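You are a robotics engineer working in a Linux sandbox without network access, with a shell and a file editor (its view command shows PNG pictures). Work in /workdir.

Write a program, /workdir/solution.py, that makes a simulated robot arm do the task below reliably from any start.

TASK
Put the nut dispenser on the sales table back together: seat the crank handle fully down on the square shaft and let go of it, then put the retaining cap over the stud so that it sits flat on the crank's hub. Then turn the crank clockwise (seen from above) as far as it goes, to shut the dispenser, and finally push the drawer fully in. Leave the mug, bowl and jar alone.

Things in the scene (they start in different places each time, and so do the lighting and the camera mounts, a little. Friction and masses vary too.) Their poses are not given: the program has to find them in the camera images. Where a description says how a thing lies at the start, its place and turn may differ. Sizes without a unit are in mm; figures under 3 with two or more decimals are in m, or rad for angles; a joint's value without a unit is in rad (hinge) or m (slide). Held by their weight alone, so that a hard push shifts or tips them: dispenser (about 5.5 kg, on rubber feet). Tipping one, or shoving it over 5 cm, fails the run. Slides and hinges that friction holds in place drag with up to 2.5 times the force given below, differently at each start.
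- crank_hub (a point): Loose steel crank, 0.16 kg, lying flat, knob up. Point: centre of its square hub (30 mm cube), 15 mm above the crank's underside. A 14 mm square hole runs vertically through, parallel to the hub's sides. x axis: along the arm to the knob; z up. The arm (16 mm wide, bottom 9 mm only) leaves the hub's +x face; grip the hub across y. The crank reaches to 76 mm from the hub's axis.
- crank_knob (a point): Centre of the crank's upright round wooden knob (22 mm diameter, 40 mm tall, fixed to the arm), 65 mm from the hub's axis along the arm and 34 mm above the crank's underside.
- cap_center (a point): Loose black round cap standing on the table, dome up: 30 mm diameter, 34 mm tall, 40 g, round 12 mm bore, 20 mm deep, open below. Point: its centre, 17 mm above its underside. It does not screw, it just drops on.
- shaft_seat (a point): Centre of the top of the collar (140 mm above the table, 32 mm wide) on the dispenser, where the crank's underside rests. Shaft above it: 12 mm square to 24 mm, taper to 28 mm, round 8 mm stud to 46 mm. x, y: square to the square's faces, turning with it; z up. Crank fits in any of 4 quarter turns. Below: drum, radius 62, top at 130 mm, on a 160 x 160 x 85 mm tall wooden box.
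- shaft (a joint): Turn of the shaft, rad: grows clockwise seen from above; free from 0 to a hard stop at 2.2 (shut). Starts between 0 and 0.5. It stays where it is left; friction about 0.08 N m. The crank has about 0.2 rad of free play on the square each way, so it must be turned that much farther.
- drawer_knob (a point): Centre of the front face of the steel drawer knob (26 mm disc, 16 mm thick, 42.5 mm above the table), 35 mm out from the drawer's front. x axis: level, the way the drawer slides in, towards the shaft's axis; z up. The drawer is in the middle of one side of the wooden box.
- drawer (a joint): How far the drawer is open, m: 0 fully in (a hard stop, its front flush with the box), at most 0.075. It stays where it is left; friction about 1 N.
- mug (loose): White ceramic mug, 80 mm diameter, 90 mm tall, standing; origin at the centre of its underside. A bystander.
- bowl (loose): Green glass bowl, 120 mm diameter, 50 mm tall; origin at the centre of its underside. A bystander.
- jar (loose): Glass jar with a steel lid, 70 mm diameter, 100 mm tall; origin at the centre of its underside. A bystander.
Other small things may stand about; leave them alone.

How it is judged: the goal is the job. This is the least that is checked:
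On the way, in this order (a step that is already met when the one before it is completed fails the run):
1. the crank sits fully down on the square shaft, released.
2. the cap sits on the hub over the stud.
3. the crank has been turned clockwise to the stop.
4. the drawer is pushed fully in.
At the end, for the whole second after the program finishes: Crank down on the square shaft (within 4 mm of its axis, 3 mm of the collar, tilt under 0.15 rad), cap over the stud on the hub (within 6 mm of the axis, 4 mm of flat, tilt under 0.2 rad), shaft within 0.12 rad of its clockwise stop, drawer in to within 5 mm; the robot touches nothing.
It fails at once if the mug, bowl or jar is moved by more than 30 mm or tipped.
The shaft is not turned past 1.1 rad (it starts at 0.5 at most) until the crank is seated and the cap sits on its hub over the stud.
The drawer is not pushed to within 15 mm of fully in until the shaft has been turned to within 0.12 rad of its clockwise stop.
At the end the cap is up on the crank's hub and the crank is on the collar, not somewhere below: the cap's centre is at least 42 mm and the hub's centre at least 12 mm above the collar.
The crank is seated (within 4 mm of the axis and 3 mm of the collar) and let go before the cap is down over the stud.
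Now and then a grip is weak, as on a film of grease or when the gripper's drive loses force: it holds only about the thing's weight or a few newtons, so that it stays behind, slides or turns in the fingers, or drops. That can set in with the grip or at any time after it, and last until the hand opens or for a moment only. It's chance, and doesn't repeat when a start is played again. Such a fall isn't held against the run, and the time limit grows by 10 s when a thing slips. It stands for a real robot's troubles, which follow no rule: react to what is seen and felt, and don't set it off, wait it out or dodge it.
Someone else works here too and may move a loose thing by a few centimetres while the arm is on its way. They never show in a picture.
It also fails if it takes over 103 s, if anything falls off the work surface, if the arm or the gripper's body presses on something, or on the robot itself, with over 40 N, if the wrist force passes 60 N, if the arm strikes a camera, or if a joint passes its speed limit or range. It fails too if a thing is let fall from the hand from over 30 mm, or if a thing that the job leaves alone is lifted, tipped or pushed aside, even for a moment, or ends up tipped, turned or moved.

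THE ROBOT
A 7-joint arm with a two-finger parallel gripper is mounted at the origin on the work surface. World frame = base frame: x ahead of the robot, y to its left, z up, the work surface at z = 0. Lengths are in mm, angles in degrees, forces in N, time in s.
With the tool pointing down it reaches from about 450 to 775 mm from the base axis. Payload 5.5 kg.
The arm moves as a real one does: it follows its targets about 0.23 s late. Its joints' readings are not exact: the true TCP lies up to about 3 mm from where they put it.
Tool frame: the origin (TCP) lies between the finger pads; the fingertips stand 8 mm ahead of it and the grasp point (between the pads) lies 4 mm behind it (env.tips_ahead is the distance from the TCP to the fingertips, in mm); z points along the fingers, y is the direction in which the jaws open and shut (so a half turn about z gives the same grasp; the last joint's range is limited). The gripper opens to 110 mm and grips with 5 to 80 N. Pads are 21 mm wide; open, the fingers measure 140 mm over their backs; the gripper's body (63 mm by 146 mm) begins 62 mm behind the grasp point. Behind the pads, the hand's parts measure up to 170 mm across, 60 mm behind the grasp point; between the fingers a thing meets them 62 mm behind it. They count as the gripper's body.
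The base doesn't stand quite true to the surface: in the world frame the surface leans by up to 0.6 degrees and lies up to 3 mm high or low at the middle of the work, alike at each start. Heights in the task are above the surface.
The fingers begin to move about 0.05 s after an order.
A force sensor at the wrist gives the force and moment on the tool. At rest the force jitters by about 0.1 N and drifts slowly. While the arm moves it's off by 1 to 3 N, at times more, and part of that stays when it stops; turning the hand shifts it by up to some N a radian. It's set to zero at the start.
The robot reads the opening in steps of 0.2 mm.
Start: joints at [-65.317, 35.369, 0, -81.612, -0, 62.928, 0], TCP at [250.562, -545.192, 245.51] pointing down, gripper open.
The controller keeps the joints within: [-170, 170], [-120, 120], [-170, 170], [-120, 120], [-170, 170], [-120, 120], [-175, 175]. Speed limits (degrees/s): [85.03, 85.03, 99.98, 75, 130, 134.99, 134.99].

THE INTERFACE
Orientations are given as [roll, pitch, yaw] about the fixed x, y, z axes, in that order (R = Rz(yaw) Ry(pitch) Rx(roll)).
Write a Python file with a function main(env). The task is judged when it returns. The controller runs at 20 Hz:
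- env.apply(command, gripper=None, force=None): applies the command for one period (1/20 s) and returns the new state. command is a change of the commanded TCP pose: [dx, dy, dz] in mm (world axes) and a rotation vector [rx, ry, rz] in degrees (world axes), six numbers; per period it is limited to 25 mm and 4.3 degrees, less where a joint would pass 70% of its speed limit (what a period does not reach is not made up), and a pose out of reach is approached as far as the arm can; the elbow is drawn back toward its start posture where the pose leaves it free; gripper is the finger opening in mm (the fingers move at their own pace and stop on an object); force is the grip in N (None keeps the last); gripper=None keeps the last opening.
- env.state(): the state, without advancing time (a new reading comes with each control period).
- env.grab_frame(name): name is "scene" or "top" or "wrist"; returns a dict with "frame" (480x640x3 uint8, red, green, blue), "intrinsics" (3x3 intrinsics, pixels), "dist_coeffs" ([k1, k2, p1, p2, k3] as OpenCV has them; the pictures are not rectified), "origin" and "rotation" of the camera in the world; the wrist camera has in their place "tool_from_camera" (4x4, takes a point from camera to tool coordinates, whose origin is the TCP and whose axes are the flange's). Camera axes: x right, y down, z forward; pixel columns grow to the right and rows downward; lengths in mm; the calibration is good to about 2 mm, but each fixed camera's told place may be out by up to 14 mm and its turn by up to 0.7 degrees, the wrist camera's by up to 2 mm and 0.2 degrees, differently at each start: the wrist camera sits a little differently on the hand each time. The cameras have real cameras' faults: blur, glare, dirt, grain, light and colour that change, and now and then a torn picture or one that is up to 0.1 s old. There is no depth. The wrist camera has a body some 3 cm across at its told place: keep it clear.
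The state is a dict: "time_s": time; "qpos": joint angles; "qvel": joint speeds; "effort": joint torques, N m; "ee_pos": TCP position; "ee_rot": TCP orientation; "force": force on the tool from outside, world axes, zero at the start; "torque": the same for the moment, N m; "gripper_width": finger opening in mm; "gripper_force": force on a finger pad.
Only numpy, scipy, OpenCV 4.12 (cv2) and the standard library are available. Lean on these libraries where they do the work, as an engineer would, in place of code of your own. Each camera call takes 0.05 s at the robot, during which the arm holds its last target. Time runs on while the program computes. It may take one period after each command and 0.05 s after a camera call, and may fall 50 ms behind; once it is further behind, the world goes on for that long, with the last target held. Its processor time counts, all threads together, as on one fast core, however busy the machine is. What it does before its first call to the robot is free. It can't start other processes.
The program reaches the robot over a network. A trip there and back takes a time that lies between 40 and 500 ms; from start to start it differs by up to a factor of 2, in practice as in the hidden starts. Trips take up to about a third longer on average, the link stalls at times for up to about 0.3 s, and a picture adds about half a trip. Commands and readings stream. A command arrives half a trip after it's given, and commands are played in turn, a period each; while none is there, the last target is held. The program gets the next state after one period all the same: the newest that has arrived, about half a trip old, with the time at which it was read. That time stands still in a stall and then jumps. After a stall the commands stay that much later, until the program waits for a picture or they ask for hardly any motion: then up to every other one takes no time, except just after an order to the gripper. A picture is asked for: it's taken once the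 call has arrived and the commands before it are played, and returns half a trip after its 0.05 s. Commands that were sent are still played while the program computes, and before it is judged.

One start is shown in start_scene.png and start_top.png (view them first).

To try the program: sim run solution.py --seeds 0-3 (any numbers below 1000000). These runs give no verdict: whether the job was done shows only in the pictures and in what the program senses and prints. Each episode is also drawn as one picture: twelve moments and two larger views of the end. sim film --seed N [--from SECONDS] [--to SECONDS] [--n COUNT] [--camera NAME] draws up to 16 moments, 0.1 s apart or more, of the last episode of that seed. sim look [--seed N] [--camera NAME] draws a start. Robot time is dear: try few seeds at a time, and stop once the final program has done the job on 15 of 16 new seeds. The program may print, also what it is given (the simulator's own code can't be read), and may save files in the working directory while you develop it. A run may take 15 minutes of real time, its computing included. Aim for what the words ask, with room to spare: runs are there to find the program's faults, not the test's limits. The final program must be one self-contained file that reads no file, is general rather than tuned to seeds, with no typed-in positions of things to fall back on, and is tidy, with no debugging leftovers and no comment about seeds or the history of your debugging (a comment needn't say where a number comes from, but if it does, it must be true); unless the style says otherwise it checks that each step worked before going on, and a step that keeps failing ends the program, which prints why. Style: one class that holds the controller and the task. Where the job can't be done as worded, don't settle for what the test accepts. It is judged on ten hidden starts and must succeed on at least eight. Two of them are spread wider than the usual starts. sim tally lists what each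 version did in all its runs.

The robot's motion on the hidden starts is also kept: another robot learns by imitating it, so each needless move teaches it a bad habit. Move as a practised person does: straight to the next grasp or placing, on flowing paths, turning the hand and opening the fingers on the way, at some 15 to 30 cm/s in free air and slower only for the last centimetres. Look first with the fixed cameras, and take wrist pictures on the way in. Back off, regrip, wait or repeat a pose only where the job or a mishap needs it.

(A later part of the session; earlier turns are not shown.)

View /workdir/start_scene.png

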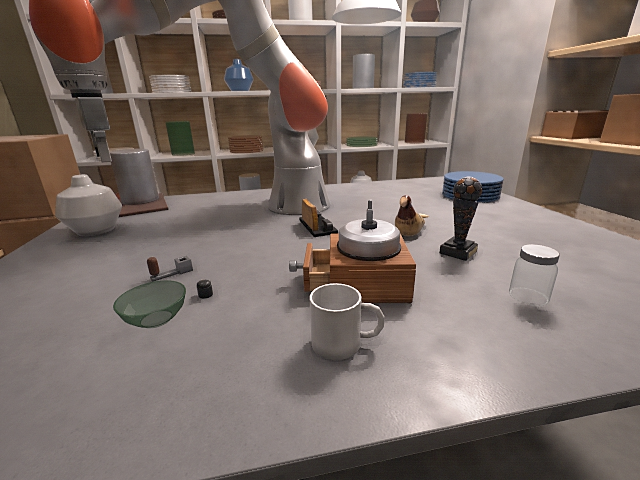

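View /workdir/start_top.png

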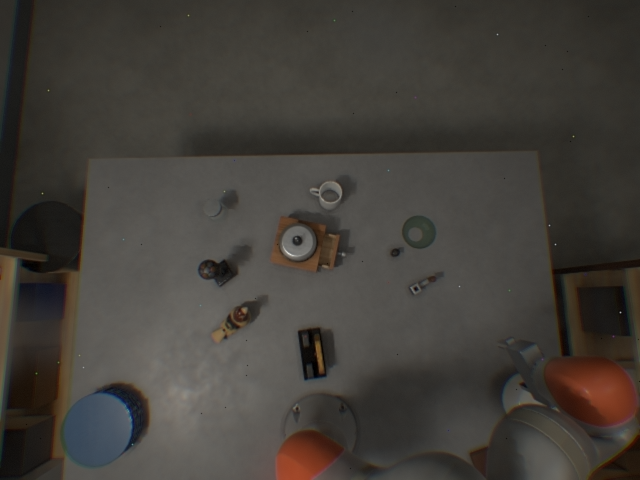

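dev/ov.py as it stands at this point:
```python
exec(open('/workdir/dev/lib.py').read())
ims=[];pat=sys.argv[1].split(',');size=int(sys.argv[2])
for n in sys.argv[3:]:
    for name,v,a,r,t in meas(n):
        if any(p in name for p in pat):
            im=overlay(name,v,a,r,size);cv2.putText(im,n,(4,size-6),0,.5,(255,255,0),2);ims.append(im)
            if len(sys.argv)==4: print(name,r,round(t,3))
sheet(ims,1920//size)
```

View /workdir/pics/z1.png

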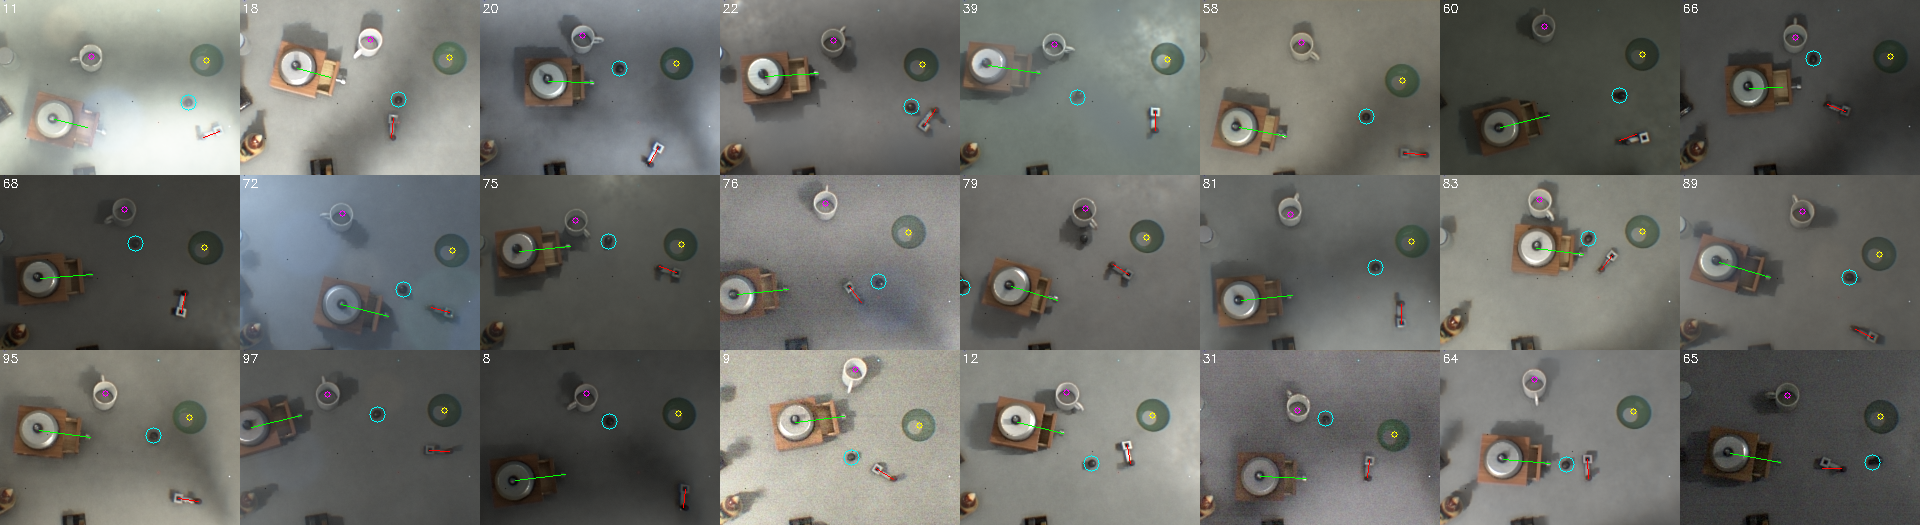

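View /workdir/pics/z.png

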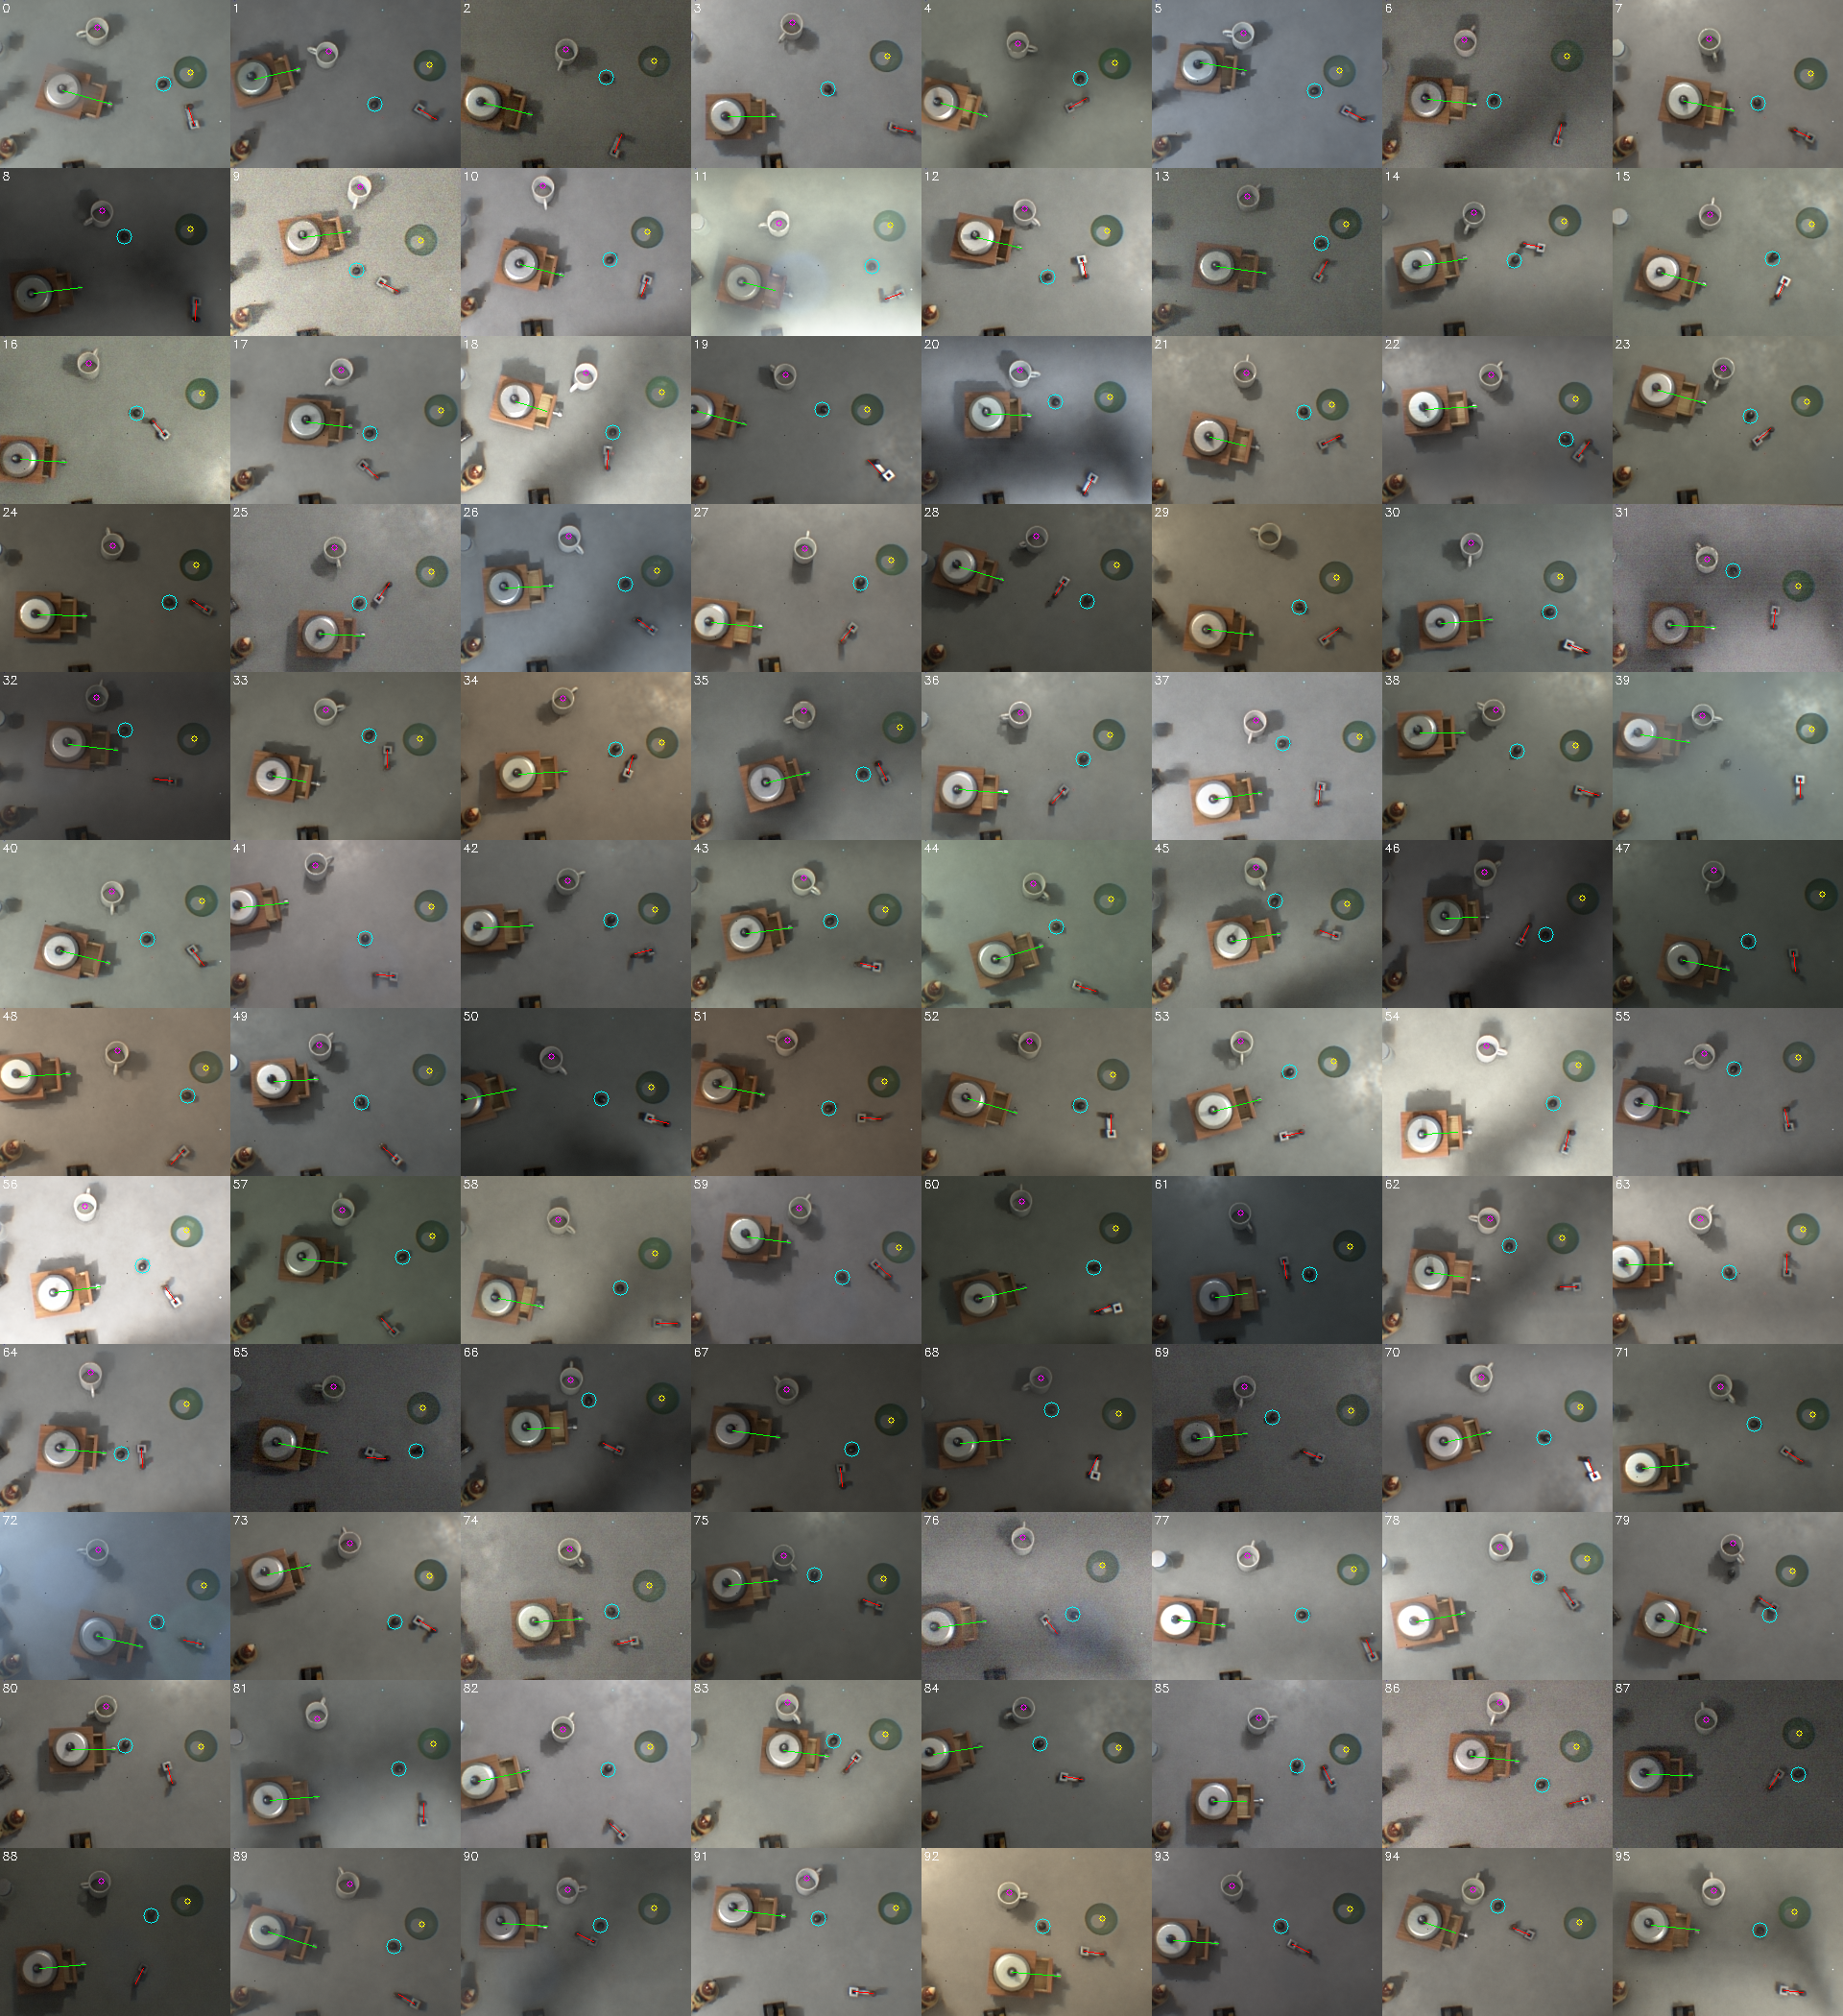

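```bash
cd /workdir; python3 dev/ov.py shaft,collar,held_crank 320 0 4 5 6 7 8; python3 - <<'E'
exec(open('/workdir/dev/lib.py').read())
for name,v,a,r,t in meas(6):
    if 'crank' in name: print(name,round(v.state['time_s'],1),r, v.state['ee_pos'])
import io,contextlib
def tr(n,a,b,k=2):
    f=io.StringIO()
    with contextlib.redirect_stdout(f): trace(n,a,b)
    print('\n'.join(f.getvalue().split('\n')[::k]));print()
tr(4,10.7,11.9,1);tr(8,10.3,11.2,1)
E
```

View /workdir/pics/z.png

```text
measure_crank 2.2 (array([ 408.61, -348.17,    2.31,  341.84,    0.  ]), 0.4592048203251532) [ 396.25 -361.34  135.71]
measure_crank 3.3 (array([ 414.89, -337.83,    0.56,  342.53,    0.  ]), 0.4213584996691406) [ 408.61 -348.08   75.59]
measure_held_crank 7.9 (array([502.77,  96.74, 200.38, 341.94,   8.29]), 0.558704150846989) [506.47  96.89 225.94]
measure_crank 13.0 (array([ 415.44, -338.64,   -3.44,  342.26,    0.  ]), 0.5178303213110831) [ 415.62 -338.36  100.  ]
measure_crank 14.1 (array([ 415.66, -338.95,    1.04,  342.57,    0.  ]), 0.4945394903834126) [ 415.45 -338.64   76.27]
measure_held_crank 18.8 (array([499.84,  97.71, 200.5 , 341.95,  14.58]), 0.6125635272128976) [506.45  96.92 225.91]
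measure_crank 24.1 (array([ 416.06, -339.78,   -4.33,  342.44,    0.  ]), 0.49857782100779424) [ 416.39 -339.45  100.44]
measure_crank 25.1 (array([ 416.32, -340.15,    0.74,  342.41,    0.  ]), 0.5102924939136285) [ 416.06 -339.77   77.07]
measure_held_crank 29.7 (array([505.61,  95.98, 203.91, 342.09,  -0.06]), 0.5830563033410912) [506.47  96.95 225.93]
measure_released_crank 34.1 (array([556.33, 128.84, 139.24, 328.81,   0.  ]), 0.4458546490444417) [557.43 130.2  160.89]
10.72 [ 0.    0.   -0.74  0.  ] [540.68 243.6  186.46] F [ 0.4 -0.5 -1.9] w 30.0 11.9 0 12
10.77 [ 0.    0.   -0.74  0.  ] [540.66 243.62 185.89] F [ 0.3 -0.4 -1.9] w 30.0 11.9 0 12
10.78 [ 0.    0.   -0.74  0.  ] [540.66 243.62 185.74] F [ 0.2 -0.3 -1.9] w 30.0 11.9 0 12
10.86 [ 0.    0.   -0.74  0.  ] [540.67 243.6  185.09] F [ 0.3 -0.1 -1.5] w 30.0 11.9 0 12
10.91 [ 0.    0.   -0.74  0.  ] [540.73 243.59 184.64] F [ 0.2 -0.1 -1.4] w 30.0 11.9 0 12
10.95 [ 0.    0.   -0.74  0.  ] [540.7  243.59 184.17] F [ 0.5 -0.  -1.4] w 30.0 11.9 0 12
10.99 [ 0.    0.   -0.74  0.  ] [540.65 243.69 183.69] F [ 0.4  0.3 -1.5] w 30.0 11.9 0 12
11.06 [ 0.    0.   -0.74  0.  ] [540.67 243.61 182.82] F [ 0.3  0.2 -1.3] w 30.0 11.9 0 12
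11.10 [ 0.    0.   -0.74  0.  ] [540.66 243.62 182.27] F [ 0.3  0.1 -1.5] w 30.0 11.9 0 12
11.17 [ 0.    0.   -1.32  0.  ] [540.68 243.6  181.36] F [ 0.3 -0.3 -1.3] w 30.0 11.9 0 12
11.21 [ 0.    0.   -2.24  0.  ] [540.71 243.59 180.79] F [ 0.2 -0.2 -1.4] w 30.0 11.9 0 12
11.26 [ 0.    0.   -2.24  0.  ] [540.69 243.61 180.06] F [-0.2 -0.7 -0.7] w 30.0 11.9 0 12
11.30 [ 0.    0.   -2.24  0.  ] [540.66 243.56 179.46] F [-0.7 -1.3  2.5] w 30.0 11.9 0 12
11.34 [-0.    0.   -2.24  0.  ] [540.72 243.54 178.94] F [-2.  -1.6  9.5] w 30.0 11.9 0 12
11.42 [-0.03 -0.07 12.35 -0.  ] [540.69 243.46 177.59] F [-2.8 -4.7 -0.3] w 30.0 12.0 0 12
11.47 [0.   0.   0.67 0.  ] [540.52 243.3  176.1 ] F [-2.1 -4.3 -0.8] w 30.0 12.0 0 12
11.51 [ 0.   -0.    1.67  0.  ] [540.47 243.3  174.78] F [-2.  -4.1 -0.8] w 30.0 12.0 0 12
11.56 [0.   0.   0.67 0.  ] [540.47 243.29 173.1 ] F [-2.6 -4.5 -1. ] w 30.0 12.0 0 12
11.61 [0.   0.   0.   1.17] [540.42 243.26 172.11] F [-1.8 -3.7 -3.5] w 30.0 12.0 0 12
11.64 [0.   0.   0.   3.33] [540.35 243.26 172.56] F [-1.5 -3.7 -3.8] w 30.0 12.0 0 12
11.72 [0.   0.   0.   3.33] [540.41 243.24 174.87] F [-1.7 -3.3 -2.6] w 30.0 12.0 0 12
11.76 [0.   0.   0.   1.17] [540.46 243.25 176.29] F [-1.6 -3.1 -2.3] w 30.0 12.0 0 12
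11.82 [0. 0. 0. 0.] [540.48 243.29 178.08] F [-1.3 -3.2 -1.8] w 30.0 12.0 0 12
11.87 [0. 0. 0. 0.] [540.55 243.31 179.25] F [-1.1 -2.4 -1.5] w 30.0 12.0 0 12
11.89 [0. 0. 0. 0.] [540.58 243.39 179.68] F [-0.9 -0.6 -0.5] w 30.0 12.0 0 12


10.32 [ 0.    0.   -0.74  0.  ] [455.73 157.32 187.29] F [ 1.   0.  -1.3] w 30.0 12.0 0 12
10.38 [ 0.    0.   -0.74  0.  ] [455.74 157.29 186.75] F [ 0.9  0.1 -1.2] w 30.0 12.0 0 12
10.43 [ 0.    0.   -0.74  0.  ] [455.76 157.3  186.06] F [ 0.9  0.1 -1. ] w 30.0 12.0 0 12
10.48 [ 0.    0.   -0.74  0.  ] [455.74 157.31 185.42] F [ 0.7 -0.1 -1.5] w 30.0 12.0 0 12
10.53 [ 0.    0.   -0.74  0.  ] [455.76 157.32 184.77] F [ 0.9  0.  -1.2] w 30.0 12.0 0 12
10.58 [ 0.    0.   -0.74  0.  ] [455.74 157.3  184.07] F [ 0.8  0.1 -1.1] w 30.0 12.0 0 12
10.63 [ 0.    0.   -0.74  0.  ] [455.73 157.34 183.38] F [ 0.9  0.1 -1. ] w 30.0 12.0 0 12
10.68 [ 0.    0.   -1.32  0.  ] [455.75 157.3  182.78] F [ 0.8  0.2 -0.8] w 30.0 12.0 0 12
10.72 [ 0.    0.   -2.24  0.  ] [455.75 157.29 182.06] F [ 0.9  0.1 -0.9] w 30.0 12.0 0 12
10.78 [ 0.    0.   -2.24  0.  ] [455.8  157.32 181.39] F [ 0.4 -0.1  6.8] w 30.0 12.0 0 12
10.82 [0.04 0.01 8.69 0.  ] [455.77 157.42 180.8 ] F [-0.5  3.4 -0.1] w 30.0 12.0 0 12
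10.88 [0.   0.   0.67 0.  ] [455.73 157.53 179.66] F [-0.6  3.9 -0.4] w 30.0 12.0 0 12
10.93 [0.   0.   1.67 0.  ] [455.75 157.55 178.55] F [-1.3  4.2 -0.2] w 30.0 12.0 0 12
10.97 [0.   0.   0.67 0.  ] [455.71 157.58 177.53] F [-0.8  4.6 -1.4] w 30.0 12.0 0 12
11.02 [0.   0.   0.   1.17] [455.62 157.53 177.33] F [ 0.2  4.8 -3.1] w 30.0 12.0 0 12
11.02 [0.   0.   0.   3.33] [455.62 157.53 177.33] F [ 0.2  4.8 -3.1] w 30.0 12.0 0 12
11.02 [0.   0.   0.   3.33] [455.62 157.53 177.33] F [ 0.2  4.8 -3.1] w 30.0 12.0 0 12
11.02 [0.   0.   0.   1.17] [455.62 157.53 177.33] F [ 0.2  4.8 -3.1] w 30.0 12.0 0 12
11.02 [0. 0. 0. 0.] [455.62 157.53 177.33] F [ 0.2  4.8 -3.1] w 30.0 12.0 0 12
```

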